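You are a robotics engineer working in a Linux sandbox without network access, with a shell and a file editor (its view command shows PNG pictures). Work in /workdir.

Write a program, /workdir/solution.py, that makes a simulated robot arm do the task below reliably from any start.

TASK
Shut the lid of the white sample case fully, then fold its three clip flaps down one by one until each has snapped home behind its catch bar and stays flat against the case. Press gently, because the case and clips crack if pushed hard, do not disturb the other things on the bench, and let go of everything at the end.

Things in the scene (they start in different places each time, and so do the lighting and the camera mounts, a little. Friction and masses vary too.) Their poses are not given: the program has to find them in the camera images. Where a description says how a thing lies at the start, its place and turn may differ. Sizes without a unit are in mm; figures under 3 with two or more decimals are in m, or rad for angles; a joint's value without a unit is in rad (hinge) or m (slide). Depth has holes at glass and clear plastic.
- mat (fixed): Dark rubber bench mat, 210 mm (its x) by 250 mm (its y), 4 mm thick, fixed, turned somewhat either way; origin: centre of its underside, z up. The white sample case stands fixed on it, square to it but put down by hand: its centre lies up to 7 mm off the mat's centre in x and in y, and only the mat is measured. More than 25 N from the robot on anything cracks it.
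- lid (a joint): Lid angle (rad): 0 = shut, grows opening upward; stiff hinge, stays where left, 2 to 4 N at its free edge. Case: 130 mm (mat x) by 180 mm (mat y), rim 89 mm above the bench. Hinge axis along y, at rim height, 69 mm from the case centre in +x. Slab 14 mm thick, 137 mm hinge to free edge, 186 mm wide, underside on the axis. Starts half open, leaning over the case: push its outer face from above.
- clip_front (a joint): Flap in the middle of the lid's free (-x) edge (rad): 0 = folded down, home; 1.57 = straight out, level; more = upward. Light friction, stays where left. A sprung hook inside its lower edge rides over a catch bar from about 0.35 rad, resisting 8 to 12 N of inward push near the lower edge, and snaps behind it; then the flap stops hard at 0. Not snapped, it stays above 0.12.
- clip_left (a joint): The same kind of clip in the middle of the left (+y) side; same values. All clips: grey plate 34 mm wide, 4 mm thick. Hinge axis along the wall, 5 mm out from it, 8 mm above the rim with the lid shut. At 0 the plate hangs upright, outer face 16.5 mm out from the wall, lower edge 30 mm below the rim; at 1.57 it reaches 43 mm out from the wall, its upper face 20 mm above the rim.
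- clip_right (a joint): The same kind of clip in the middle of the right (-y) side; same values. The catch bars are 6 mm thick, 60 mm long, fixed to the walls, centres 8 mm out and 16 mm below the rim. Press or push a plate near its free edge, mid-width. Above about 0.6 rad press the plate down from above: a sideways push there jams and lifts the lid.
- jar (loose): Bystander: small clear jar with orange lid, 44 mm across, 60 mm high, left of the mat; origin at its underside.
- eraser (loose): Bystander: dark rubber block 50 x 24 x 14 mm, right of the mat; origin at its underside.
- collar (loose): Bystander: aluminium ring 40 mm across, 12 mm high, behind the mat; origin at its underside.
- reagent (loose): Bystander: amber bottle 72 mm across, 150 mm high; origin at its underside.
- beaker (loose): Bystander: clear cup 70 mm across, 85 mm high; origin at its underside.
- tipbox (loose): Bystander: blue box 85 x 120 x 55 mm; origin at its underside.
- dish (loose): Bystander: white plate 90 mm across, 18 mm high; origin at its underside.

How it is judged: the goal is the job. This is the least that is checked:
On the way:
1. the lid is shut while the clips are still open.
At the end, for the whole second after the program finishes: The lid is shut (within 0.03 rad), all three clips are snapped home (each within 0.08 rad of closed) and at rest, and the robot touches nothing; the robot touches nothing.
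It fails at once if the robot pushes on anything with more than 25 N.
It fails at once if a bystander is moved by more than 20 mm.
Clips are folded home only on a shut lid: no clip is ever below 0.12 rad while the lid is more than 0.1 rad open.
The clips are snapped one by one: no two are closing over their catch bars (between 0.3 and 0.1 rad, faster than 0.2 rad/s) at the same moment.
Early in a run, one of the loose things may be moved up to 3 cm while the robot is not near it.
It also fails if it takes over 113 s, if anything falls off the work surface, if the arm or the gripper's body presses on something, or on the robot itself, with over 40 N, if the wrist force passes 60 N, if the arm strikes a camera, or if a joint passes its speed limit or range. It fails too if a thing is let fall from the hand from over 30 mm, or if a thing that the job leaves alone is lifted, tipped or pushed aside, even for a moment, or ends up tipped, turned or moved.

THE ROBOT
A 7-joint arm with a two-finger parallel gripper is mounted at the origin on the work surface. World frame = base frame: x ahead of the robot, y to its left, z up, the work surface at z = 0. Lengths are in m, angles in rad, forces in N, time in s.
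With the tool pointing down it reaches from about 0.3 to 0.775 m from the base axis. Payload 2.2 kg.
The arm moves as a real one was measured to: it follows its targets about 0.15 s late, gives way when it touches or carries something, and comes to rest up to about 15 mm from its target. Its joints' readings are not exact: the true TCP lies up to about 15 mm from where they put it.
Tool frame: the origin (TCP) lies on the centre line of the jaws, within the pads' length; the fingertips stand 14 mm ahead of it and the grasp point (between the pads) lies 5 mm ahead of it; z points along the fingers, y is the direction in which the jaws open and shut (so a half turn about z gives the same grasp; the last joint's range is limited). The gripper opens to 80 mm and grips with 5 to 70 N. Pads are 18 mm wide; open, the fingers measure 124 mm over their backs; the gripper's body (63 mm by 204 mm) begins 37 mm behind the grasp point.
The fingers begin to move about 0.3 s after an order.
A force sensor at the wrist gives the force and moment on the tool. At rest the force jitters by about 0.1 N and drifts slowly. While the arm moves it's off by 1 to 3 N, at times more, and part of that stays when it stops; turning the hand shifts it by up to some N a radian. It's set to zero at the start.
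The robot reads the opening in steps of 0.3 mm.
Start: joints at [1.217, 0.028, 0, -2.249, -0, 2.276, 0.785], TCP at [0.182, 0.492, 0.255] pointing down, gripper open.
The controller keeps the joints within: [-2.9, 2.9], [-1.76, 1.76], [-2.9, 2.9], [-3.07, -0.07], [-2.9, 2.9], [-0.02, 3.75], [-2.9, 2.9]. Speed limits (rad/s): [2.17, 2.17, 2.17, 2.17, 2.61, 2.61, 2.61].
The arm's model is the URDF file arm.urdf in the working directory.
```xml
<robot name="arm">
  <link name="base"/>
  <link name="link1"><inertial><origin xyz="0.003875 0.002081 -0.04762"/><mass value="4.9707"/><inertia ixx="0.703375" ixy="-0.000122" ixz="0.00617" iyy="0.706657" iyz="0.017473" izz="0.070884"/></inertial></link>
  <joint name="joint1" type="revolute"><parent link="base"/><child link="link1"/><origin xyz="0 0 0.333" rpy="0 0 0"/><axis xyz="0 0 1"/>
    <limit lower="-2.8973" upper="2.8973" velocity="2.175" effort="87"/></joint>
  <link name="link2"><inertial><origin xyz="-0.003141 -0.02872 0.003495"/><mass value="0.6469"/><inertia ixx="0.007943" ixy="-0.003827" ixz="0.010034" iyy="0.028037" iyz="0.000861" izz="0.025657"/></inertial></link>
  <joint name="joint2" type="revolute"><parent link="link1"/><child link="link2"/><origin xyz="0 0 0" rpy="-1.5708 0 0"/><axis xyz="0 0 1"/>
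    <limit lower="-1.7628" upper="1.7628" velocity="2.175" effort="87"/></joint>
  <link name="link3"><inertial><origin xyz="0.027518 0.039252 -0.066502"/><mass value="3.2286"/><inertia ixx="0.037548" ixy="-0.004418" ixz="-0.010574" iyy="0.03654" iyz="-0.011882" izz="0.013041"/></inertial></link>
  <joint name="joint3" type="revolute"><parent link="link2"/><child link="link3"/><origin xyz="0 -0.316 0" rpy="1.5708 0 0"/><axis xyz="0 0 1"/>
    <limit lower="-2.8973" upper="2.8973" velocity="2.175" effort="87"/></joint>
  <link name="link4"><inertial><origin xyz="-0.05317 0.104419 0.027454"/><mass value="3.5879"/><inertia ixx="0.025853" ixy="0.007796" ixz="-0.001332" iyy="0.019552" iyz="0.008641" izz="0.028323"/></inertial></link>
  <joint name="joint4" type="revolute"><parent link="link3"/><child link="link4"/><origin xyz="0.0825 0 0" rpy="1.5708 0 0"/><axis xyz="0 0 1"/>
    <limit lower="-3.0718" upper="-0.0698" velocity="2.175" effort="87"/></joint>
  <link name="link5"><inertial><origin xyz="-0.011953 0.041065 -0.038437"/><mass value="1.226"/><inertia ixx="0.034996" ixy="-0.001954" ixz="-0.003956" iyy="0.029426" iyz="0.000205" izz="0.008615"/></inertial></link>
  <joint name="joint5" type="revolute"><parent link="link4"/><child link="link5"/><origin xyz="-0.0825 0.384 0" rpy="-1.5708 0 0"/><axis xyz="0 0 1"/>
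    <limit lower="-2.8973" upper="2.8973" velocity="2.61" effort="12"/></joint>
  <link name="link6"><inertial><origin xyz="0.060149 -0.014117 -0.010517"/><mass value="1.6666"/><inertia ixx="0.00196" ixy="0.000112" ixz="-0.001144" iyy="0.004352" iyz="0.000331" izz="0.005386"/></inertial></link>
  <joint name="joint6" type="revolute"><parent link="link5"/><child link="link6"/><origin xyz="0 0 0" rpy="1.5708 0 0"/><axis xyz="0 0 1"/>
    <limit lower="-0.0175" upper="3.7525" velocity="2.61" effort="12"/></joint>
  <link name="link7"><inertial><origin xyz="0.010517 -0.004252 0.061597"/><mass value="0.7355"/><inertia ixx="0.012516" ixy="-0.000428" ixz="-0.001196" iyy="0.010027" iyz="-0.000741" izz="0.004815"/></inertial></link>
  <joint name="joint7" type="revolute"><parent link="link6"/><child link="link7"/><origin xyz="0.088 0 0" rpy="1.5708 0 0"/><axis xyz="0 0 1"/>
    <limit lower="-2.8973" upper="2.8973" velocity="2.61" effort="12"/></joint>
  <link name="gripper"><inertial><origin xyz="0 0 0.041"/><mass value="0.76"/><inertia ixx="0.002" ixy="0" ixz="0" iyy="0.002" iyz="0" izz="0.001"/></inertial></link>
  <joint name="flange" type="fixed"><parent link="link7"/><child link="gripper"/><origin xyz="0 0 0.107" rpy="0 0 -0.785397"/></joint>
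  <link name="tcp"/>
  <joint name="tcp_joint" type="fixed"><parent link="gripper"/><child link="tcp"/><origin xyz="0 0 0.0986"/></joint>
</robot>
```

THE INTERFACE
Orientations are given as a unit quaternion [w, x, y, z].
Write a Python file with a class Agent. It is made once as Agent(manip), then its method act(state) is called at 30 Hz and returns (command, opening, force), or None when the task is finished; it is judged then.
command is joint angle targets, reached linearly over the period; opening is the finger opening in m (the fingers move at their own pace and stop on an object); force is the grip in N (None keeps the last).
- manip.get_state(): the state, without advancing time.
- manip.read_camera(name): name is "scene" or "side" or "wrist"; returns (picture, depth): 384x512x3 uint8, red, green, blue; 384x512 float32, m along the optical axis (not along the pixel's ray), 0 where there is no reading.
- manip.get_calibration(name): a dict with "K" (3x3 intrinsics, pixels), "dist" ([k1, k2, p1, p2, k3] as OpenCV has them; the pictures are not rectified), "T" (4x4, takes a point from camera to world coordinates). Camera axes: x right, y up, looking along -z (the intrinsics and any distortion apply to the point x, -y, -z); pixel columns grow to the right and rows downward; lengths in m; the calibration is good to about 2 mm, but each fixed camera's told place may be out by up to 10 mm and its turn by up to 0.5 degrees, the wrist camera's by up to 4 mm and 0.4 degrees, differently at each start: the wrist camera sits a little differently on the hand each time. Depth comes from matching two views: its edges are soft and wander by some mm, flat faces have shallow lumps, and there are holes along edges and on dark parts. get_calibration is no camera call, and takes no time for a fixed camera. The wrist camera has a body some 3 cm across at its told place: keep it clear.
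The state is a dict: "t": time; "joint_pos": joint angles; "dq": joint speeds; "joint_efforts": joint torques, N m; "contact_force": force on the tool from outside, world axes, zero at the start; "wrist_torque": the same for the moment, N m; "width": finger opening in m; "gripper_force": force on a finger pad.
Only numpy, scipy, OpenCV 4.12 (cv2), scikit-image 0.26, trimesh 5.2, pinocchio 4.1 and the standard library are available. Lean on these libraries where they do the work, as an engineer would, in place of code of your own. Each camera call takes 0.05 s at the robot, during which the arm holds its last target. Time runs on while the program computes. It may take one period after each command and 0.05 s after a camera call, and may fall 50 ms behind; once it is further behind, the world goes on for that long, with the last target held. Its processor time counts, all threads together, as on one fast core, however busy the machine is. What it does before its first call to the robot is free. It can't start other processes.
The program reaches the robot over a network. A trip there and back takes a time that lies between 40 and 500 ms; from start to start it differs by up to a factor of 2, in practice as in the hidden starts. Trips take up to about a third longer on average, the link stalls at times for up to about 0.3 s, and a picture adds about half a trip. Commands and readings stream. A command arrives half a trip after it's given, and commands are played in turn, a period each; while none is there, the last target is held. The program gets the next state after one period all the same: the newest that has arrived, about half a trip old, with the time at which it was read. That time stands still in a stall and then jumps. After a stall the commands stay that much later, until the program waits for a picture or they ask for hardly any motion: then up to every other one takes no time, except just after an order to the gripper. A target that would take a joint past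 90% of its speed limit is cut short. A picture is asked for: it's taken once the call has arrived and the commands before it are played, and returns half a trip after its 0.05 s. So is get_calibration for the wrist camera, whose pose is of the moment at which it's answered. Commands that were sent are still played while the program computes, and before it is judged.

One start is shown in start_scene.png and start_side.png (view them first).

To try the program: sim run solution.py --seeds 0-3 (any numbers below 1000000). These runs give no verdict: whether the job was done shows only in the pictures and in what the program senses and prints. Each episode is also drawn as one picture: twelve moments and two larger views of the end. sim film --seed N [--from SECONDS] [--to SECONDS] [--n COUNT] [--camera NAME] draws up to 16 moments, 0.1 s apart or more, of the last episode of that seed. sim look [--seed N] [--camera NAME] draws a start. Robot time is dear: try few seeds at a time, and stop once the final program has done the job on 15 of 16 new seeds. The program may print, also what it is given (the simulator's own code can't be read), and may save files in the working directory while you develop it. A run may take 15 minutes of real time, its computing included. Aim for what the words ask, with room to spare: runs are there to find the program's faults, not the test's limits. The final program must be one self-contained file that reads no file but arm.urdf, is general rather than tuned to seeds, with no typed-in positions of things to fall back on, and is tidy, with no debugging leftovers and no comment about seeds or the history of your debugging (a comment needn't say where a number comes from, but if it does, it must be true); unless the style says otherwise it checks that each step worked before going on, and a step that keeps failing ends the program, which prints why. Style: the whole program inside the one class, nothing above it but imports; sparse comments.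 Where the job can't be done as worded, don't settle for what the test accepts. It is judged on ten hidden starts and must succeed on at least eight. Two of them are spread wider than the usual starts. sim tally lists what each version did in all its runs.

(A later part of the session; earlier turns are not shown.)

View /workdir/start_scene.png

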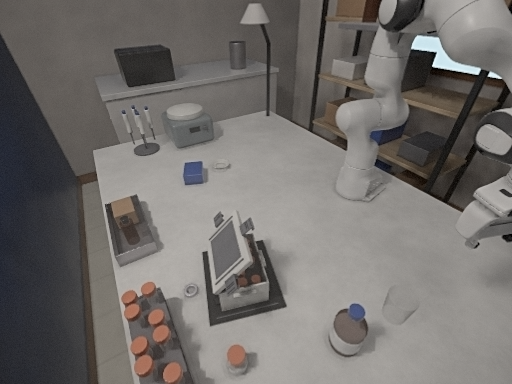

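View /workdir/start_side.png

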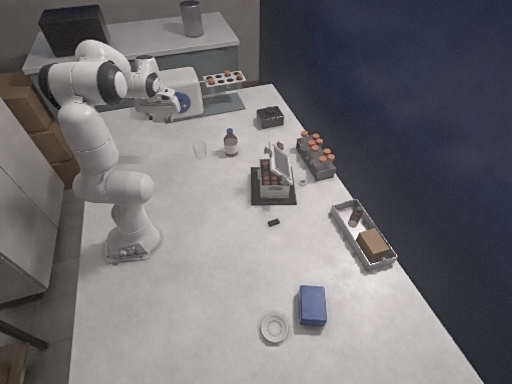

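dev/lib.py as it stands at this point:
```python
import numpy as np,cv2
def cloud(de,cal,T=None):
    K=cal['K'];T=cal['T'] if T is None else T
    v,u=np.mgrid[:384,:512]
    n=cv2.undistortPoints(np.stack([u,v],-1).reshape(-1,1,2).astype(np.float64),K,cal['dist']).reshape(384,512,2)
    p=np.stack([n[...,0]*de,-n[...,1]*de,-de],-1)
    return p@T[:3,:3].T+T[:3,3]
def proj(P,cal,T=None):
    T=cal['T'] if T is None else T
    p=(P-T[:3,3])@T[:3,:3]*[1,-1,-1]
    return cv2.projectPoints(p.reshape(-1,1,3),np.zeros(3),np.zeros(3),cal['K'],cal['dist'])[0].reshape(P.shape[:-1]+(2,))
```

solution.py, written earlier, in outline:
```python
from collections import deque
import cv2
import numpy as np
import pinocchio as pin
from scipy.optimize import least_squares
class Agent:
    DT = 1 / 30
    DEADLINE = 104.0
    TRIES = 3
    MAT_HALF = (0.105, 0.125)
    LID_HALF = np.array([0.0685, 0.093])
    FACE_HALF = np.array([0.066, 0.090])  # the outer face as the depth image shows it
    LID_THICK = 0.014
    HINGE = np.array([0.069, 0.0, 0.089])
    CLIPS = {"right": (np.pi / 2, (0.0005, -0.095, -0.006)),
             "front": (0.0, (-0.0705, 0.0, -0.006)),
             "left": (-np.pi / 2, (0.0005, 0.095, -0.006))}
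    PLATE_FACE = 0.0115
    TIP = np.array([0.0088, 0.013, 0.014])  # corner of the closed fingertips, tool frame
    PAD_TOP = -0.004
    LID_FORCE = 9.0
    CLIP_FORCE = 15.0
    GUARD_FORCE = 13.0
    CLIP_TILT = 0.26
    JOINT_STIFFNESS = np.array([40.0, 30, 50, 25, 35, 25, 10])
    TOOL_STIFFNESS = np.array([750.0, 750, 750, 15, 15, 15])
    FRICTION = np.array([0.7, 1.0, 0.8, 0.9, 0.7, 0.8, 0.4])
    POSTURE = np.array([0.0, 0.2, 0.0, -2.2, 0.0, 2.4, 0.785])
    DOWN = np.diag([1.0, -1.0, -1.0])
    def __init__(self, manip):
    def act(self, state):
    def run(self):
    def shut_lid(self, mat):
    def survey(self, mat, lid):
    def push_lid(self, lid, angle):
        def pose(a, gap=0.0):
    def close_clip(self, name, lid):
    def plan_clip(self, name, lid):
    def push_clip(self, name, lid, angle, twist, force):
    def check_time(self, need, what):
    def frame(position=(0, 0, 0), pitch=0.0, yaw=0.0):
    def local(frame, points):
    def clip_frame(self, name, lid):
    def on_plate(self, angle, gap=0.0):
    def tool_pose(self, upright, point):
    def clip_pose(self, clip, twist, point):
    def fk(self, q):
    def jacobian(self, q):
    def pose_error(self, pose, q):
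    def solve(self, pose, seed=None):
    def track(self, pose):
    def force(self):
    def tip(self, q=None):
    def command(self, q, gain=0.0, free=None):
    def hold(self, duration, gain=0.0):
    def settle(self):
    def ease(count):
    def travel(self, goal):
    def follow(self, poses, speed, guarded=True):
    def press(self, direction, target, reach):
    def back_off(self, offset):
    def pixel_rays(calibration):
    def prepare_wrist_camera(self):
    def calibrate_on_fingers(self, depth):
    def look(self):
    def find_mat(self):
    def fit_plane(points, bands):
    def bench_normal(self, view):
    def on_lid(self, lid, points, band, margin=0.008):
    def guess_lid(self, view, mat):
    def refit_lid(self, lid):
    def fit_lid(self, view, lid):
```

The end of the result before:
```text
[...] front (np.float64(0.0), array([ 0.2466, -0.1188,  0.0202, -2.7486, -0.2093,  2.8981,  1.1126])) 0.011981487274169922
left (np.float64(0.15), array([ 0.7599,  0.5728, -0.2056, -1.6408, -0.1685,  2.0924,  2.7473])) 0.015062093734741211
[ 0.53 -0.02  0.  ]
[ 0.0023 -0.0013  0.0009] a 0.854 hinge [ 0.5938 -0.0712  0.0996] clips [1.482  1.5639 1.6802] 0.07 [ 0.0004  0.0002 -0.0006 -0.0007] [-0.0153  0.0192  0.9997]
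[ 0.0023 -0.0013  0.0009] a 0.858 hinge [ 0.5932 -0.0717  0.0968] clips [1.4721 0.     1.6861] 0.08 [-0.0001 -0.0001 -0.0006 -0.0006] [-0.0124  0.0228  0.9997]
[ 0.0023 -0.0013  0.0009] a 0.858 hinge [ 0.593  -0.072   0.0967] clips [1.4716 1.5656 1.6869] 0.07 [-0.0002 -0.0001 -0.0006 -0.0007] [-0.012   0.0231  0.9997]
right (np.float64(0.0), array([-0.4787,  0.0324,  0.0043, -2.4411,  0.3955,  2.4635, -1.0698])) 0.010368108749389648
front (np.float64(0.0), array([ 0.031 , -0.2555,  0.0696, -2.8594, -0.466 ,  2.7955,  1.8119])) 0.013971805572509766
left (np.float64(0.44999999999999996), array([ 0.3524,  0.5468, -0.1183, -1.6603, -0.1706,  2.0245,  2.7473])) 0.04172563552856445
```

```bash
cd /workdir; cat > dev/go.sh <<'E'
cd /workdir; cat solution.py dev/wrap.py > dev/dbg.py; sim run dev/dbg.py --seeds $1
E
cat > dev/an.py <<'E'
import sys;sys.path.insert(0,'.')
import pickle,cv2,numpy as np,pinocchio as pin
from solution import Agent
np.set_printoptions(precision=1,suppress=True,linewidth=200,sign=' ')
A=Agent(None)
def load(k): return pickle.load(open(f'dev/r_{k}.pkl','rb'))
def frame_at(d,i):
    lid=None
    for pi,cam,g,r in d['fits']:
        if d['pics'][pi][4]<=i and r is not None: lid=pin.SE3(r)
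    n=[nm for j,nm in d['ev'] if j<=i]
    if lid is None: return None
    if n: return A.clip_frame(n[-1],lid)
    r=pin.rpy.matrixToRpy(lid.rotation)
    return lid*A.frame((.0685,0,-.014),pitch=-r[1])
if __name__=='__main__':
    d=load(sys.argv[1]);step=int(sys.argv[2]) if len(sys.argv)>2 else 6
    for i,l in enumerate(d['log']):
        if i%step or 'push' not in l['ph'] or 'travel' in l['ph']: continue
        if len(sys.argv)>3 and sys.argv[3] not in l['ph']: continue
        F=frame_at(d,i);tp=lambda q:F.actInv(A.fk(q).act(l['contact']))*1e3
        print('%5.1f %-22s'%(l['st']['t'],l['ph'][6:]),'des',tp(l['q']),'meas',tp(l['st']['joint_pos']),'F',F.rotation.T@(l['st']['contact_force']-l['tare']),'trim',F.rotation.T@l['trim']*1e3)
E
cat > dev/pv.py <<'E'
from an import *
d=load(sys.argv[1]);out=[]
from lib import proj
for pi,cam,g,r in d['fits']:
    _,im,de,st,i,_=d['pics'][pi];im=im[...,::-1].copy()
    cal=dict(K=np.array([[276.0007,0,262.116],[0,276.0007,195.0],[0,0,1]]),dist=np.array([.02108,0,0,0,0]))
    L=pin.SE3(g if r is None else r)
    u=np.linspace(-1,1,40);P=np.r_[np.c_[u,u*0+1],np.c_[u,u*0-1],np.c_[u*0+1,u],np.c_[u*0-1,u]]*A.FACE_HALF
    for p in proj(np.c_[P,0*P[:,0]]@L.rotation.T+L.translation,cal,cam):
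        if abs(p).max()<1000: cv2.circle(im,tuple(p.round().astype(int)),1,(0,0,255) if r is None else (0,255,0),-1)
    im[de==0]=im[de==0]//2+np.array([80,0,0],np.uint8)
    cv2.putText(im,'%d t=%.1f'%(pi,st['t']),(5,20),0,.6,(0,255,255),2);out.append(im)
while len(out)%4: out.append(0*out[0])
cv2.imwrite('dev/v.png',np.vstack([np.hstack(out[i:i+4]) for i in range(0,len(out),4)]))
E
bash dev/go.sh 1; python dev/an.py 79870; python dev/pv.py 79870
```

View /workdir/dev/v.png

```text
seed 1: ran (69.94 s, 1.09 s of it while the program computed)
  peaks (forces smoothed over 0.04 s; joint_speed as a share of its limit): {'wrist_N': 15.57, 'joint_speed': 0.45}
  printed:
      survey t=4.6 [609.  147.1 148.8] [-0.019  0.597  0.123] angle 0.618
      survey t=14.9 [592.2 144.3 110.9] [-0.016 -0.016  0.134] angle 0.004
    lid at 0.004 rad
      plan right t=14.9 twist 0.00 [-0.15  0.39  0.03 -1.9   0.29  2.23 -1.22]
    right clip at 1.244 rad
    right clip at -0.127 rad
      plan front t=31.6 twist 0.00 [ 0.24 -0.12  0.02 -2.76 -0.23  2.91  1.11]
    front clip at 1.513 rad
    front clip at -0.103 rad
      plan left t=48.0 twist 0.15 [ 0.77  0.56 -0.2  -1.65 -0.16  2.1   2.75]
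    left clip at 1.467 rad
    left clip at -0.133 rad
      survey t=68.0 [591.  146.5 110.4] [-0.013 -0.018  0.135] angle 0.002
    done: lid shut, three clips home
    key 79870 lag 10 mount [ 75.6  12.9 -77.6]
seed 1 drawn, picture: /workdir/pics/film_7_1.png
1 run
  5.8 lid/settle             des [-62.1  -0.   95.4] meas [-57.5  -2.4 103.5] F [-0.3  0.5 -0.6] trim [-0.5  0.5 -0.8]
  6.0 lid/settle             des [-62.1  -0.   95.4] meas [-60.   -2.6  86.9] F [ 0.4 -0.1 -0.6] trim [-1.   1.   0.2]
  6.2 lid/settle             des [-62.1  -0.   95.4] meas [-59.   -1.8  89.6] F [ 0.1  0.4  0.6] trim [-1.5  1.5  1.7]
  6.4 lid/settle             des [-62.1  -0.   95.4] meas [-59.2  -1.3  90.1] F [ 0.2  0.2  0.2] trim [-2.1  1.8  2.8]
  6.6 lid/follow             des [-63.    0.   94.1] meas [-59.   -0.9  90.8] F [ 0.4  0.   0.1] trim [-2.7  2.   3.8]
  6.8 lid/follow             des [-65.5   0.   90.4] meas [-58.9  -0.5  91.3] F [ 0.2 -0.   0.2] trim [-3.3  2.1  4.6]
  7.0 lid/follow             des [-69.3  -0.   84.7] meas [-59.6  -0.4  91. ] F [ 0.5 -0.1  0.3] trim [-4.1  2.2  5.2]
  7.2 lid/follow             des [-74.2  -0.   77.7] meas [-64.5  -0.4  89.6] F [ 0.2 -0.4 -0.2] trim [-4.6  2.3  5.3]
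  7.4 lid/follow             des [-79.7  -0.   69.7] meas [-69.9  -0.3  85.1] F [ 0.4 -0.1  0.6] trim [-4.9  2.4  4.9]
  7.6 lid/follow             des [-86.2   0.   61.6] meas [-75.1  -0.2  78. ] F [-0.2 -0.1  0.2] trim [-5.1  2.4  4.3]
  7.8 lid/follow             des [-91.8   0.   52.9] meas [-80.2   0.3  69. ] F [-0.   0.7  1.3] trim [-5.3  2.4  3.8]
  8.0 lid/follow             des [-96.3   0.   44.1] meas [-85.2   1.5  61.2] F [ 0.7 -0.3  2. ] trim [-5.9  2.2  3.4]
  8.2 lid/follow             des [-99.6   0.   36. ] meas [-91.6   2.   52. ] F [ 0.8 -0.8  0.8] trim [-6.3  1.8  3. ]
  8.4 lid/follow             des [-101.8    0.    29.2] meas [-97.2   2.6  42.1] F [ 1.3 -0.6  1. ] trim [-6.5  1.3  2.7]
  8.6 lid/follow             des [-103.1    0.    24.5] meas [-101.7    3.2   33.1] F [ 0.9  0.4  0.8] trim [-6.4  0.7  2.7]
  8.8 lid/follow             des [-103.5    0.    22.4] meas [-104.8    3.2   26.5] F [ 0.7 -0.3  0.6] trim [-6.   0.1  2.8]
  9.0 lid/press              des [-103.5   -0.    20.6] meas [-106.8    2.7   21.8] F [ 0.3  0.   0.3] trim [-5.6 -0.3  2.9]
  9.2 lid/press              des [-103.5   -0.    18.6] meas [-107.5    2.1   19.9] F [ 0.4  0.4  0.9] trim [-5.1 -0.6  2.9]
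  9.4 lid/press              des [-103.4   -0.    16.6] meas [-107.7    1.6   19.4] F [ 0.4  0.5  0.7] trim [-4.6 -0.8  2.9]
  9.6 lid/press              des [-103.4   -0.    14.7] meas [-108.1    1.2   18.5] F [ 0.2  0.4  1.2] trim [-4.1 -1.   2.9]
  9.8 lid/press              des [-103.4   -0.    12.8] meas [-108.3    1.1   16.3] F [-0.2  0.5  1.2] trim [-3.5 -1.1  2.9]
 10.0 lid/press              des [-103.3   -0.    10.8] meas [-108.2    0.8   14. ] F [-0.3  0.2  0.8] trim [-2.9 -1.2  2.9]
 10.2 lid/press              des [-103.3   -0.     8.9] meas [-108.1    0.6   12.3] F [-0.3  0.1  1. ] trim [-2.4 -1.3  2.9]
 10.4 lid/press              des [-103.2    0.     7.4] meas [-108.     0.5   10.9] F [-2.4  0.3  5.2] trim [-1.8 -1.3  2.9]
 10.6 lid/press              des [-103.2    0.     6.3] meas [-108.     0.5   10.9] F [-2.2  0.3  4.8] trim [-1.2 -1.4  2.9]
 10.8 lid/press              des [-103.2    0.     5.4] meas [-108.     0.5   10.9] F [-2.4  0.3  5.2] trim [-0.7 -1.5  3. ]
 11.0 lid/press              des [-103.2    0.     4.6] meas [-108.     0.5   10.9] F [-2.8  0.3  6.3] trim [-0.1 -1.5  3. ]
 11.2 lid/press              des [-103.2    0.     4.1] meas [-108.     0.5   10.9] F [-3.3  0.3  7.1] trim [ 0.5 -1.6  3. ]
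 11.4 lid/press              des [-103.2    0.     3.7] meas [-108.     0.5   10.9] F [-3.7  0.3  7.7] trim [ 1.  -1.6  3. ]
 11.6 lid/press              des [-103.2    0.     3.5] meas [-108.     0.5   10.8] F [-4.1  0.4  8.2] trim [ 1.6 -1.7  3. ]
 11.8 lid/back_off/follow    des [-103.4    0.     5.4] meas [-108.     0.5   10.8] F [-4.4  0.3  8.4] trim [ 1.8 -1.7  3. ]
 12.0 lid/back_off/follow    des [-104.4    0.1   13.9] meas [-108.     0.5   10.8] F [-4.6  0.3  8.5] trim [ 1.8 -1.7  3. ]
 12.2 lid/back_off/follow    des [-105.9    0.2   26.1] meas [-107.9    0.5   11. ] F [-3.8  0.5  5.4] trim [ 1.8 -1.7  3. ]
 12.4 lid/back_off/follow    des [-107.4    0.4   38.5] meas [-106.4   -0.    12.7] F [-0.1 -0.4  0.2] trim [ 1.8 -1.7  3. ]
 12.6 lid/back_off/follow    des [-108.5    0.5   47.9] meas [-102.7    0.1   23.9] F [ 0.1 -0.   0.5] trim [ 1.8 -1.7  3. ]
 18.3 clip/follow            des [-77.4  -7.8  79.3] meas [-78.5  -6.1  75.5] F [-0.  -1.3  0. ] trim [ 0.  -0.1  0.1]
 18.9 clip/follow            des [-70.7  -6.5  76.3] meas [-78.2  -6.2  75.5] F [-0.2 -1.   0.2] trim [ 0.1 -0.4  0.9]
 19.1 clip/follow            des [-56.7  -4.   69.9] meas [-78.1  -6.3  75.5] F [-0.7 -0.9 -0.1] trim [ 0.3 -0.7  1.7]
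 19.4 clip/follow            des [-39.   -0.7  61.8] meas [-71.7  -6.5  73.2] F [-0.6 -1.  -0. ] trim [ 1.1 -0.7  2.1]
 19.6 clip/follow            des [-35.1   0.   44.7] meas [-55.1  -5.3  65.9] F [-0.6 -1.4 -0.3] trim [ 2.1 -0.4  2.3]
 19.8 clip/follow            des [-35.1   0.   29. ] meas [-36.3  -2.1  57.9] F [-0.2 -1.8  1. ] trim [ 2.9  0.2  2.4]
 19.9 clip/follow            des [-35.1   0.   21.5] meas [-31.    2.3  44.6] F [-0.2 -0.9  0.2] trim [ 2.2  0.1  1.5]
 20.1 clip/look              des [-35.1   0.   21.4] meas [-31.9   3.3  26.9] F [ 0.1 -0.6  0.4] trim [ 2.1 -0.   1.3]
 20.4 clip/look              des [-35.1   0.   21.4] meas [-32.4   3.4  17.3] F [-0.1 -1.2 -0.5] trim [ 2.1 -0.   1.3]
 21.0 clip/settle            des [-39.    0.6  20.3] meas [-36.5   3.6  15.9] F [-0.2 -1.1  0.2] trim [ 1.9 -0.2  1.6]
 21.2 clip/settle            des [-39.    0.6  20.3] meas [-36.5   3.5  15.9] F [-0.2 -1.1  0.2] trim [ 1.4 -0.8  2.5]
 21.4 clip/settle            des [-39.    0.6  20.3] meas [-36.6   3.4  15.9] F [-0.2 -1.   0.3] trim [ 0.9 -1.4  3.4]
 21.6 clip/settle            des [-39.    0.6  20.3] meas [-36.8   3.   16. ] F [-0.2 -0.9  0.2] trim [ 0.5 -1.9  4.3]
 21.8 clip/follow            des [-38.9   0.6  20.2] meas [-37.2   2.4  16.5] F [ 0.2 -0.2  0.1] trim [ 0.1 -2.4  5.1]
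 22.0 clip/follow            des [-38.    0.5  18.7] meas [-37.7   1.7  17.1] F [ 0.   0.2 -0.3] trim [-0.2 -2.7  5.8]
 22.2 clip/follow            des [-36.3   0.4  15.6] meas [-37.9   1.2  17.5] F [ 0.1 -0.  -0.2] trim [-0.4 -2.8  6.3]
 22.4 clip/follow            des [-33.9   0.3  11.4] meas [-38.    1.1  17.6] F [ 0.1  0.1 -0.2] trim [-0.5 -2.9  6.6]
 22.6 clip/follow            des [-31.    0.1   6.4] meas [-36.9   0.9  17.6] F [ 0.3 -0.   0.3] trim [-0.2 -3.1  6.2]
 22.8 clip/follow            des [-29.2   0.    0.7] meas [-34.5   0.5  14.6] F [ 0.2  0.2  0.2] trim [ 0.1 -3.1  5.3]
 23.0 clip/follow            des [-30.2   0.   -5.7] meas [-31.3   0.2   8.3] F [ 0.  -0.3  0.3] trim [ 0.4 -3.2  4.5]
 23.2 clip/follow            des [-29.9   0.  -11.9] meas [-28.9   0.2   2.1] F [ 0.4 -0.7  0.2] trim [ 0.4 -3.2  3.7]
 23.4 clip/follow            des [-28.6   0.  -17.3] meas [-29.1   0.8  -4.7] F [-0.2  0.1  0.4] trim [ 0.2 -3.3  3.1]
 23.6 clip/follow            des [-27.    0.  -21.4] meas [-29.3   0.9 -11.8] F [-0.   0.   0.6] trim [ 0.  -3.5  2.6]
 23.8 clip/follow            des [-25.5   0.  -23.9] meas [-29.    0.8 -17.7] F [-0.5 -0.1  0.2] trim [ 0.1 -3.6  2.3]
 24.0 clip/follow            des [-24.7   0.  -24.7] meas [-27.3   0.5 -22.3] F [ 0.6 -0.3  0.2] trim [ 0.3 -3.8  2.2]
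 24.2 clip/press             des [-22.7   0.  -26. ] meas [-25.8   0.3 -25.1] F [-0.1  0.2  0.6] trim [ 0.4 -3.8  2.3]
 24.4 clip/press             des [-20.6   0.  -27.3] meas [-24.7   0.1 -26.1] F [-0.2  0.3 -0.1] trim [ 0.4 -3.8  2.4]
 24.6 clip/press             des [-18.6   0.  -28.5] meas [-23.1  -0.2 -27.1] F [-0.5  0.  -0.2] trim [ 0.5 -3.8  2.5]
 24.8 clip/press             des [-16.6   0.  -29.8] meas [-20.9  -0.6 -28.5] F [-0.4  0.2 -0.4] trim [ 0.6 -3.8  2.6]
 25.0 clip/press             des [-14.5   0.  -31.1] meas [-19.2  -0.9 -29.6] F [-1.6  0.7  0.5] trim [ 0.6 -3.7  2.7]
 25.2 clip/press             des [-12.5   0.  -32.4] meas [-18.8  -0.9 -29.9] F [-2.5  1.1  1.4] trim [ 0.7 -3.6  2.9]
 25.4 clip/press             des [-10.5   0.  -33.6] meas [-18.1  -0.9 -30.4] F [-3.6  1.2  2.1] trim [ 0.8 -3.5  3. ]
 25.6 clip/press             des [ -8.4   0.  -34.9] meas [-17.4  -0.8 -30.8] F [-4.4  1.1  2.5] trim [ 0.9 -3.4  3.1]
 25.8 clip/press             des [ -6.5   0.  -36.1] meas [-16.3  -0.8 -31.6] F [-4.8  1.2  2.5] trim [ 1.  -3.3  3.3]
 26.0 clip/press             des [ -4.5   0.  -37.4] meas [-13.2  -0.8 -33.3] F [-2.4  0.3  0.7] trim [ 1.1 -3.2  3.4]
 26.2 clip/press             des [ -2.6   0.  -38.6] meas [ -7.3  -1.1 -35.8] F [-2.5  0.6  1.3] trim [ 1.1 -3.1  3.4]
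 26.4 clip/press             des [ -0.6   0.  -39.8] meas [ -7.2  -1.1 -35.9] F [-3.2  0.9  2.3] trim [ 1.1 -2.9  3.4]
 26.6 clip/press             des [  1.4   0.  -41.1] meas [ -7.   -1.2 -36.1] F [-4.5  1.5  4. ] trim [ 1.1 -2.8  3.5]
 26.8 clip/press             des [  2.9   0.  -42. ] meas [ -6.7  -1.2 -36.2] F [-6.1  2.4  6.2] trim [ 1.1 -2.6  3.5]
 27.0 clip/press             des [  4.    0.  -42.7] meas [ -6.5  -1.3 -36.4] F [-7.5  2.8  7.8] trim [ 1.1 -2.5  3.5]
 27.2 clip/press             des [  4.9   0.  -43.3] meas [ -6.4  -1.3 -36.6] F [-8.3  2.5  7.8] trim [ 1.1 -2.3  3.5]
 27.4 clip/press             des [  5.4   0.  -43.6] meas [ -6.3  -1.3 -36.7] F [-9.   3.1  9.2] trim [ 1.2 -2.2  3.6]
 27.6 clip/press             des [  5.9   0.  -43.9] meas [ -6.2  -1.3 -36.8] F [-9.7  3.3  9.7] trim [ 1.2 -2.   3.6]
 27.8 clip/press             des [  6.2   0.  -44.1] meas [ -6.1  -1.3 -36.8] F [-9.9  3.5 10.1] trim [ 1.2 -1.9  3.6]
 28.0 clip/press             des [  6.3   0.  -44.2] meas [ -6.1  -1.3 -36.9] F [-10.2   3.6  10.7] trim [ 1.2 -1.7  3.7]
 28.2 clip/back_off/follow   des [  2.2  -0.1 -43. ] meas [ -6.1  -1.3 -36.9] F [-10.1   2.9   9.9] trim [ 1.2 -1.7  3.7]
 28.4 clip/back_off/follow   des [ -7.8  -0.4 -40.1] meas [ -6.   -1.4 -37. ] F [-10.6   3.3  10.7] trim [ 1.2 -1.7  3.7]
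 28.6 clip/back_off/follow   des [-20.   -0.8 -36.6] meas [ -6.8  -1.4 -36.9] F [-5.4  1.3  5.2] trim [ 1.2 -1.7  3.7]
 28.8 clip/back_off/follow   des [-30.6  -1.2 -33.5] meas [ -8.5  -1.4 -36.5] F [ 0.8 -0.4 -0.2] trim [ 1.2 -1.7  3.7]
 29.0 clip/back_off/follow   des [-36.   -1.3 -31.9] meas [-19.8  -2.4 -34.1] F [ 0.4 -0.7  0.1] trim [ 1.2 -1.7  3.7]
 29.2 clip/follow            des [-37.5  -1.3 -27.7] meas [-31.6  -3.2 -31.4] F [ 0.3  0.4 -0.7] trim [ 0.9 -1.4  3.5]
 29.4 clip/follow            des [-42.   -1.  -14.2] meas [-35.7  -3.7 -30.1] F [ 0. -0. -0.] trim [ 0.7 -1.   3.2]
 29.6 clip/follow            des [-48.   -0.7   4.1] meas [-36.5  -4.2 -29.2] F [ 0.3 -0.6 -0.7] trim [ 0.4 -0.4  3.5]
 29.8 clip/follow            des [-54.1  -0.3  22.3] meas [-41.1  -5.1 -18. ] F [ 0.1  0.4 -1.1] trim [-0.2  0.3  5.3]
 30.0 clip/follow            des [-58.6  -0.1  35.8] meas [-48.   -5.2   2.8] F [ 0.2 -1.1 -0.5] trim [-0.6  1.2  6.9]
 35.7 clip/follow            des [-79.1 -12.   68.6] meas [-81.6 -12.5  65.7] F [-1.2 -0.1  0.1] trim [ 0.1  0.   0.2]
 35.9 clip/follow            des [-70.   -9.9  67.1] meas [-81.6 -12.5  65.7] F [-1.2 -0.1  0.1] trim [ 0.5  0.1  0.8]
 36.1 clip/follow            des [-53.5  -6.2  64.3] meas [-81.1 -12.5  65.9] F [-1.8 -0.4  0. ] trim [ 1.   0.2  1.4]
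 36.3 clip/follow            des [-33.9  -1.6  61.1] meas [-71.6 -11.1  67. ] F [-1.3 -0.7 -0.3] trim [ 2.2  0.6  1.5]
 36.5 clip/follow            des [-26.8   0.   48.1] meas [-55.7  -7.3  65.3] F [-1.5  0.3 -0. ] trim [ 3.8  1.1  1.2]
 36.7 clip/follow            des [-26.8  -0.   34.3] meas [-35.9  -2.9  62.9] F [-0.9 -0.2  0.1] trim [ 5.7  1.7  0.6]
 36.9 clip/look              des [-26.8  -0.   30. ] meas [-26.2   0.6  48.4] F [-1.2  0.3  0.3] trim [ 6.   1.8 -0.5]
 37.1 clip/look              des [-26.8  -0.   30. ] meas [-26.1   0.6  31. ] F [-1.4 -0.3 -1. ] trim [ 6.   1.8 -0.5]
 37.3 clip/look              des [-26.8  -0.   30. ] meas [-23.9   1.   24.7] F [-1.1  0.   0.1] trim [ 6.   1.8 -0.5]
 38.0 clip/settle            des [-28.3   0.6  30.8] meas [-24.4   1.9  26. ] F [-1.2 -0.1  0.1] trim [ 5.5  1.6  0.1]
 38.2 clip/settle            des [-28.3   0.6  30.8] meas [-24.4   1.9  26. ] F [-1.3 -0.1  0.2] trim [ 4.7  1.4  1.1]
 38.4 clip/settle            des [-28.3   0.6  30.8] meas [-24.4   1.8  26. ] F [-1.1 -0.1  0.2] trim [ 3.9  1.1  2. ]
 38.6 clip/settle            des [-28.3   0.6  30.8] meas [-24.4   1.7  26. ] F [-1.1 -0.2  0.1] trim [ 3.1  0.9  2.9]
 38.8 clip/follow            des [-28.2   0.6  30.3] meas [-24.4   1.6  26. ] F [ 0.   0.1  0.1] trim [ 2.3  0.6  3.9]
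 39.0 clip/follow            des [-28.    0.5  28.2] meas [-24.4   1.6  26. ] F [-0.  -0.1  0.1] trim [ 1.6  0.4  4.8]
 39.2 clip/follow            des [-27.5   0.4  24.5] meas [-24.4   1.4  26. ] F [-0.1  0.1  0. ] trim [ 0.8  0.2  5.7]
 39.4 clip/follow            des [-26.9   0.3  19.7] meas [-24.3   1.   26. ] F [-0.1  0.1  0.1] trim [ 0.1  0.1  6.2]
 39.6 clip/follow            des [-26.1   0.1  13.9] meas [-24.5   0.5  25.4] F [-0.2  0.   0.2] trim [-0.6  0.   6. ]
 39.8 clip/follow            des [-26.4  -0.    7.7] meas [-25.2   0.1  21.1] F [ 0.3  0.2  0.6] trim [-1.   0.   5.3]
 40.0 clip/follow            des [-28.9  -0.    1.6] meas [-26.1  -0.2  14.7] F [-0.  -0.2  0. ] trim [-1.   0.1  4.8]
 40.2 clip/follow            des [-30.2  -0.   -4.8] meas [-27.1  -0.3   8.1] F [-0.8  0.5  0.5] trim [-1.   0.1  4.3]
 40.4 clip/follow            des [-30.  -0. -11.] meas [-30.   -0.5   1.4] F [ 0.3 -0.1  0.6] trim [-1.   0.2  3.9]
 40.6 clip/follow            des [-28.9  -0.  -16.4] meas [-31.9  -0.5  -4.7] F [-0.1 -0.1 -0.2] trim [-0.8  0.3  3.4]
 40.8 clip/follow            des [-27.3  -0.  -20.6] meas [-33.1  -0.4 -11.1] F [ 0.   0.5  0.3] trim [-0.3  0.4  3. ]
 41.0 clip/follow            des [-25.8  -0.  -23.5] meas [-31.4  -0.3 -16.7] F [ 0.3 -0.   0.9] trim [ 0.4  0.5  2.7]
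 41.2 clip/follow            des [-24.8  -0.  -24.6] meas [-29.1  -0.2 -21.6] F [ 0.2 -0.3  0.4] trim [ 0.9  0.5  2.6]
 41.4 clip/press             des [-23.4   0.  -25.6] meas [-26.9  -0.2 -24.8] F [-0.2 -0.2  0.9] trim [ 1.1  0.6  2.6]
 41.6 clip/press             des [-21.3   0.  -26.8] meas [-25.4  -0.1 -26.5] F [-0.5 -0.4  0.5] trim [ 1.2  0.6  2.8]
 41.8 clip/press             des [-19.3   0.  -28.1] meas [-24.4  -0.1 -27.2] F [-0.8 -0.3  0.2] trim [ 1.3  0.6  3. ]
 42.0 clip/press             des [-17.3   0.  -29.4] meas [-22.6   0.  -28.4] F [-0.8 -0.2  0.1] trim [ 1.5  0.6  3.2]
 42.2 clip/press             des [-15.2   0.  -30.7] meas [-21.    0.  -29.7] F [-2.7 -0.2  1.6] trim [ 1.6  0.6  3.4]
 42.4 clip/press             des [-13.2   0.  -31.9] meas [-20.4  -0.  -30.1] F [-3.9 -0.1  2. ] trim [ 1.7  0.6  3.7]
 42.6 clip/press             des [-11.2   0.  -33.2] meas [-19.4  -0.  -30.8] F [-4.8  0.2  2.4] trim [ 1.9  0.6  3.9]
 42.8 clip/press             des [ -9.2   0.  -34.5] meas [-17.7  -0.  -32. ] F [-4.5 -0.4  1.2] trim [ 2.1  0.6  4.1]
 43.0 clip/press             des [ -7.1   0.  -35.7] meas [-13.5  -0.1 -33.5] F [-0.4 -0.4 -0.3] trim [ 2.2  0.6  4.4]
 43.2 clip/press             des [ -5.3   0.  -36.9] meas [-10.    0.1 -34. ] F [-5.2 -0.4  4.6] trim [ 2.2  0.6  4.4]
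 43.4 clip/press             des [ -3.8   0.  -37.8] meas [ -9.9   0.1 -33.9] F [-6.1 -0.6  4.7] trim [ 2.2  0.6  4.4]
 43.6 clip/press             des [ -2.5   0.  -38.7] meas [ -9.8   0.1 -34. ] F [-7.7 -0.8  5.6] trim [ 2.2  0.6  4.4]
 43.8 clip/press             des [ -1.6   0.  -39.2] meas [ -9.6   0.1 -34. ] F [-9.1 -0.9  6.9] trim [ 2.2  0.6  4.3]
 44.0 clip/press             des [ -1.    0.  -39.6] meas [ -9.5   0.1 -34.1] F [-10.4  -1.1   8. ] trim [ 2.2  0.5  4.3]
 44.2 clip/press             des [ -0.8   0.  -39.7] meas [ -9.4   0.1 -34.1] F [-11.2  -1.1   8.8] trim [ 2.2  0.5  4.3]
 44.4 clip/press             des [ -0.7   0.  -39.8] meas [ -9.4   0.1 -34.1] F [-11.8  -1.2   9.1] trim [ 2.1  0.5  4.3]
 44.6 clip/back_off/follow   des [ -5.    0.  -38.6] meas [ -9.4   0.1 -34.1] F [-11.9  -1.3   9.2] trim [ 2.1  0.5  4.3]
 44.8 clip/back_off/follow   des [-15.1   0.  -35.8] meas [ -9.4   0.1 -34.1] F [-11.9  -1.2   9.2] trim [ 2.1  0.5  4.3]
 45.0 clip/back_off/follow   des [-26.9   0.1 -32.6] meas [-10.1   0.  -34.1] F [-4.4 -0.5  4.8] trim [ 2.1  0.5  4.3]
 45.2 clip/back_off/follow   des [-36.4   0.1 -30. ] meas [-13.6  -0.  -35.5] F [ 0.4  0.3  0.3] trim [ 2.1  0.5  4.3]
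 45.4 clip/follow            des [-39.5   0.1 -28.9] meas [-23.6   0.4 -36.2] F [ 0.1 -0.1  0.2] trim [ 1.9  0.5  4.4]
 45.6 clip/follow            des [-41.8   0.1 -21.1] meas [-33.5   0.5 -32. ] F [-0.  -0.6 -0.2] trim [ 0.7  0.4  5.2]
 45.8 clip/follow            des [-46.5   0.1  -5.4] meas [-38.1   0.5 -28.5] F [-0.3 -0.3 -0.2] trim [ 0.2  0.4  5.4]
 46.0 clip/follow            des [-52.    0.1  13.2] meas [-37.1   1.8 -22.2] F [ 0.4 -0.8 -0.7] trim [-0.7  0.2  6.2]
 46.2 clip/follow            des [-57.    0.   29.8] meas [-39.9   2.8  -8.3] F [-0.4 -0.3 -0.6] trim [-2.2 -0.3  7.8]
 46.4 clip/follow            des [-59.8   0.   39.3] meas [-45.3   2.3  12. ] F [ 0.2  0.2 -1.1] trim [-3.9 -0.8  9.4]
 51.3 clip/follow            des [-79.9  -8.5  75.2] meas [-80.4  -7.6  71.8] F [-1.2 -0.2 -0. ] trim [-0.  -0.1  0.4]
 51.5 clip/follow            des [-71.2  -7.1  72.6] meas [-80.4  -7.6  71.8] F [-1.  -0.3  0. ] trim [-0.  -0.3  1.1]
 51.7 clip/follow            des [-55.4  -4.5  68. ] meas [-79.6  -7.3  71.8] F [-1.6 -0.4  0.1] trim [ 0.  -0.5  1.8]
 51.9 clip/follow            des [-36.3  -1.3  62.4] meas [-71.3  -6.2  69.1] F [-1.2 -0.7  0.6] trim [ 0.7 -0.6  2.2]
 52.1 clip/follow            des [-28.1  -0.   49.2] meas [-54.6  -3.3  64.6] F [-1.  -1.  -0.2] trim [ 1.7 -0.6  2.6]
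 52.3 clip/follow            des [-28.1  -0.   34.5] meas [-34.5  -0.4  59.7] F [-1.6 -0.6  0.4] trim [ 2.7 -0.6  2.8]
 52.5 clip/follow            des [-28.1  -0.   28.7] meas [-22.8  -1.2  48.6] F [-1.1 -0.9  0.9] trim [ 2.2 -0.6  2.2]
 52.7 clip/look              des [-28.1  -0.   28.7] meas [-23.4  -2.7  33.9] F [-0.7 -0.5 -0. ] trim [ 2.2 -0.6  2.2]
 52.9 clip/look              des [-28.1  -0.   28.7] meas [-23.7  -2.3  25.5] F [-1.4 -0.6 -0.2] trim [ 2.2 -0.6  2.2]
 53.5 clip/settle            des [-29.8   1.5  29.3] meas [-25.6  -0.5  26. ] F [-1.3 -0.4  0.2] trim [ 1.8 -0.4  2.5]
 53.7 clip/settle            des [-29.8   1.5  29.3] meas [-25.6  -0.5  26. ] F [-1.3 -0.6  0.2] trim [ 1.   0.   3.2]
 53.9 clip/settle            des [-29.8   1.5  29.3] meas [-25.7  -0.4  26.1] F [-0.9 -0.5  0.2] trim [ 0.1  0.4  3.8]
 54.1 clip/settle            des [-29.8   1.5  29.3] meas [-26.   -0.   26.1] F [-0.9 -0.4  0. ] trim [-0.7  0.7  4.4]
 54.4 clip/follow            des [-29.8   1.5  29.1] meas [-26.6   0.2  26.2] F [ 0.2  0.1 -0. ] trim [-1.4  1.   5.1]
 54.5 clip/follow            des [-29.5   1.3  27.2] meas [-27.2   0.3  26.2] F [ 0.3 -0.1  0. ] trim [-2.   1.3  5.7]
 54.8 clip/follow            des [-28.8   1.1  23.8] meas [-27.8   0.6  26.5] F [ 0.3  0.2 -0.1] trim [-2.4  1.5  6.2]
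 54.9 clip/follow            des [-28.    0.8  19.2] meas [-28.    0.7  26.5] F [ 0.3  0.2 -0.1] trim [-2.7  1.6  6.4]
 55.1 clip/follow            des [-26.9   0.4  13.7] meas [-28.1   0.6  26.3] F [ 0.1  0.2  0.1] trim [-2.9  1.7  5.9]
 55.4 clip/follow            des [-26.5  -0.    7.6] meas [-28.1   0.5  22.6] F [ 0.3  0.4  0.5] trim [-2.8  1.7  4.9]
 55.5 clip/follow            des [-29.   -0.    1.5] meas [-27.4   0.4  16.1] F [ 0.2  0.1  0.3] trim [-2.7  1.7  4. ]
 55.7 clip/follow            des [-30.2  -0.   -4.9] meas [-26.4   0.1   9.2] F [ 0.3  0.2  0.6] trim [-2.7  1.7  3.2]
 55.9 clip/follow            des [-30.  -0. -11.] meas [-28.6  -1.3   2.5] F [-0.1  0.2  0.1] trim [-2.9  1.8  2.5]
 56.1 clip/follow            des [-28.9  -0.  -16.4] meas [-29.9  -1.2  -4.4] F [ 0.3  0.2  0.4] trim [-3.   2.1  2. ]
 56.3 clip/follow            des [-27.3  -0.  -20.6] meas [-30.1  -1.  -11.3] F [ 0.4 -0.2  0.4] trim [-3.   2.3  1.6]
 56.5 clip/follow            des [-25.9  -0.  -23.5] meas [-29.3  -0.9 -17.1] F [ 0.4 -0.2  0.2] trim [-2.8  2.5  1.4]
 56.7 clip/follow            des [-24.8   0.  -24.6] meas [-27.3  -0.1 -21.6] F [-0.3  0.   0.7] trim [-2.7  2.6  1.3]
 56.9 clip/press             des [-23.4   0.  -25.6] meas [-25.8   0.6 -24.5] F [ 0.1 -0.2  0.8] trim [-2.7  2.6  1.3]
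 57.1 clip/press             des [-21.3   0.  -26.8] meas [-24.9   0.9 -25.8] F [-0.1 -0.2  0.1] trim [-2.6  2.5  1.4]
 57.3 clip/press             des [-19.3   0.  -28.1] meas [-24.    0.9 -26.6] F [-0.7  0.2 -0. ] trim [-2.5  2.4  1.5]
 57.5 clip/press             des [-17.3   0.  -29.4] meas [-22.1   0.7 -28.3] F [-0.8  0.2 -0.1] trim [-2.4  2.3  1.7]
 57.7 clip/press             des [-15.2   0.  -30.7] meas [-20.4   0.6 -29.6] F [-0.9  0.7 -0.1] trim [-2.3  2.2  1.9]
 57.9 clip/press             des [-13.2   0.  -31.9] meas [-19.7   0.6 -30.3] F [-1.6 -0.1  1.3] trim [-2.2  2.1  2.1]
 58.1 clip/press             des [-11.2   0.  -33.2] meas [-19.1   0.6 -30.7] F [-2.7 -0.7  2.3] trim [-2.1  2.   2.3]
 58.3 clip/press             des [ -9.1   0.  -34.5] meas [-18.5   0.6 -31.2] F [-3.9 -0.7  3. ] trim [-1.9  2.   2.5]
 58.5 clip/press             des [ -7.1   0.  -35.7] meas [-17.5   0.6 -32. ] F [-4.2 -0.7  3.4] trim [-1.8  1.9  2.7]
 58.7 clip/press             des [ -5.1   0.  -37. ] meas [-15.5   0.5 -33.2] F [-3.4  0.2  1.8] trim [-1.6  1.8  3. ]
 59.0 clip/press             des [ -3.2   0.  -38.2] meas [ -8.4   0.1 -36.4] F [-6.8 -3.2  4.9] trim [-1.5  1.8  3.1]
 59.1 clip/press             des [ -1.2   0.  -39.5] meas [ -8.9   0.  -36.6] F [-2.6 -0.6  2.2] trim [-1.4  1.8  3.3]
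 59.3 clip/press             des [  0.9   0.  -40.8] meas [ -8.7   0.1 -36.7] F [-3.6 -1.2  3.5] trim [-1.3  1.8  3.5]
 59.5 clip/press             des [  2.6   0.  -41.9] meas [ -8.5   0.2 -37. ] F [-5.1 -1.5  5.1] trim [-1.2  1.8  3.7]
 59.7 clip/press             des [  4.    0.  -42.7] meas [ -8.4   0.3 -37.3] F [-6.6 -2.1  6.4] trim [-1.1  1.8  3.8]
 59.9 clip/press             des [  5.1   0.  -43.4] meas [ -8.2   0.4 -37.5] F [-7.5 -2.4  7.4] trim [-0.9  1.7  4. ]
 60.1 clip/press             des [  5.9   0.  -43.9] meas [ -8.1   0.4 -37.7] F [-8.5 -3.   7.9] trim [-0.8  1.7  4.3]
 60.3 clip/press             des [  6.5   0.  -44.3] meas [ -8.    0.5 -37.8] F [-9.1 -3.2  8.9] trim [-0.7  1.6  4.5]
 60.5 clip/press             des [  6.9   0.  -44.6] meas [ -7.9   0.5 -37.9] F [-9.7 -3.8  9.5] trim [-0.5  1.6  4.7]
 60.8 clip/press             des [  7.2   0.  -44.8] meas [ -7.9   0.5 -37.9] F [-10.2  -4.    9.9] trim [-0.4  1.5  4.9]
 60.9 clip/press             des [  7.4   0.  -44.9] meas [ -7.8   0.5 -38. ] F [-10.5  -3.9  10.1] trim [-0.2  1.4  5.2]
 61.1 clip/back_off/follow   des [  4.5   0.  -44.1] meas [ -7.8   0.5 -38. ] F [-10.7  -4.1  10.1] trim [-0.2  1.4  5.2]
 61.3 clip/back_off/follow   des [ -4.9   0.1 -41.6] meas [ -7.8   0.5 -37.9] F [-10.8  -4.1  10. ] trim [-0.2  1.4  5.2]
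 61.5 clip/back_off/follow   des [-17.3   0.3 -38.4] meas [ -8.3   0.6 -37.8] F [-6.6 -3.2  6.5] trim [-0.2  1.4  5.2]
 61.7 clip/back_off/follow   des [-29.1   0.4 -35.3] meas [ -9.2   0.6 -37.5] F [-0.2 -0.4  0.8] trim [-0.2  1.4  5.2]
 61.9 clip/back_off/follow   des [-36.7   0.5 -33.3] meas [-16.3   2.  -37.3] F [-0.   0.2 -0.1] trim [-0.2  1.4  5.2]
 62.1 clip/follow            des [-38.3   0.5 -31.4] meas [-30.2   2.  -33.4] F [-0.3  0.2  0.2] trim [-0.5  1.3  5.1]
 62.3 clip/follow            des [-41.7   0.4 -20.3] meas [-37.4   2.2 -31.2] F [ 0.   0.1 -0.3] trim [-0.7  1.   4.8]
 62.5 clip/follow            des [-47.    0.3  -2.9] meas [-38.7   3.1 -30.4] F [ 0.3 -0.1 -0.2] trim [-0.7  0.6  4.7]
 62.7 clip/follow            des [-52.8   0.2  16.2] meas [-42.3   5.2 -22.6] F [ 0.5 -0.4 -1.5] trim [-0.8 -0.2  5.8]
 62.9 clip/follow            des [-57.6   0.1  32. ] meas [-49.1   5.1  -3.9] F [ 0.3  0.1  0.5] trim [-0.9 -1.2  7.3]
 63.1 clip/follow            des [-59.9   0.   39.8] meas [-55.3   3.9  17.3] F [ 0.2  1.  -0.3] trim [-0.8 -2.1  8.5]
```

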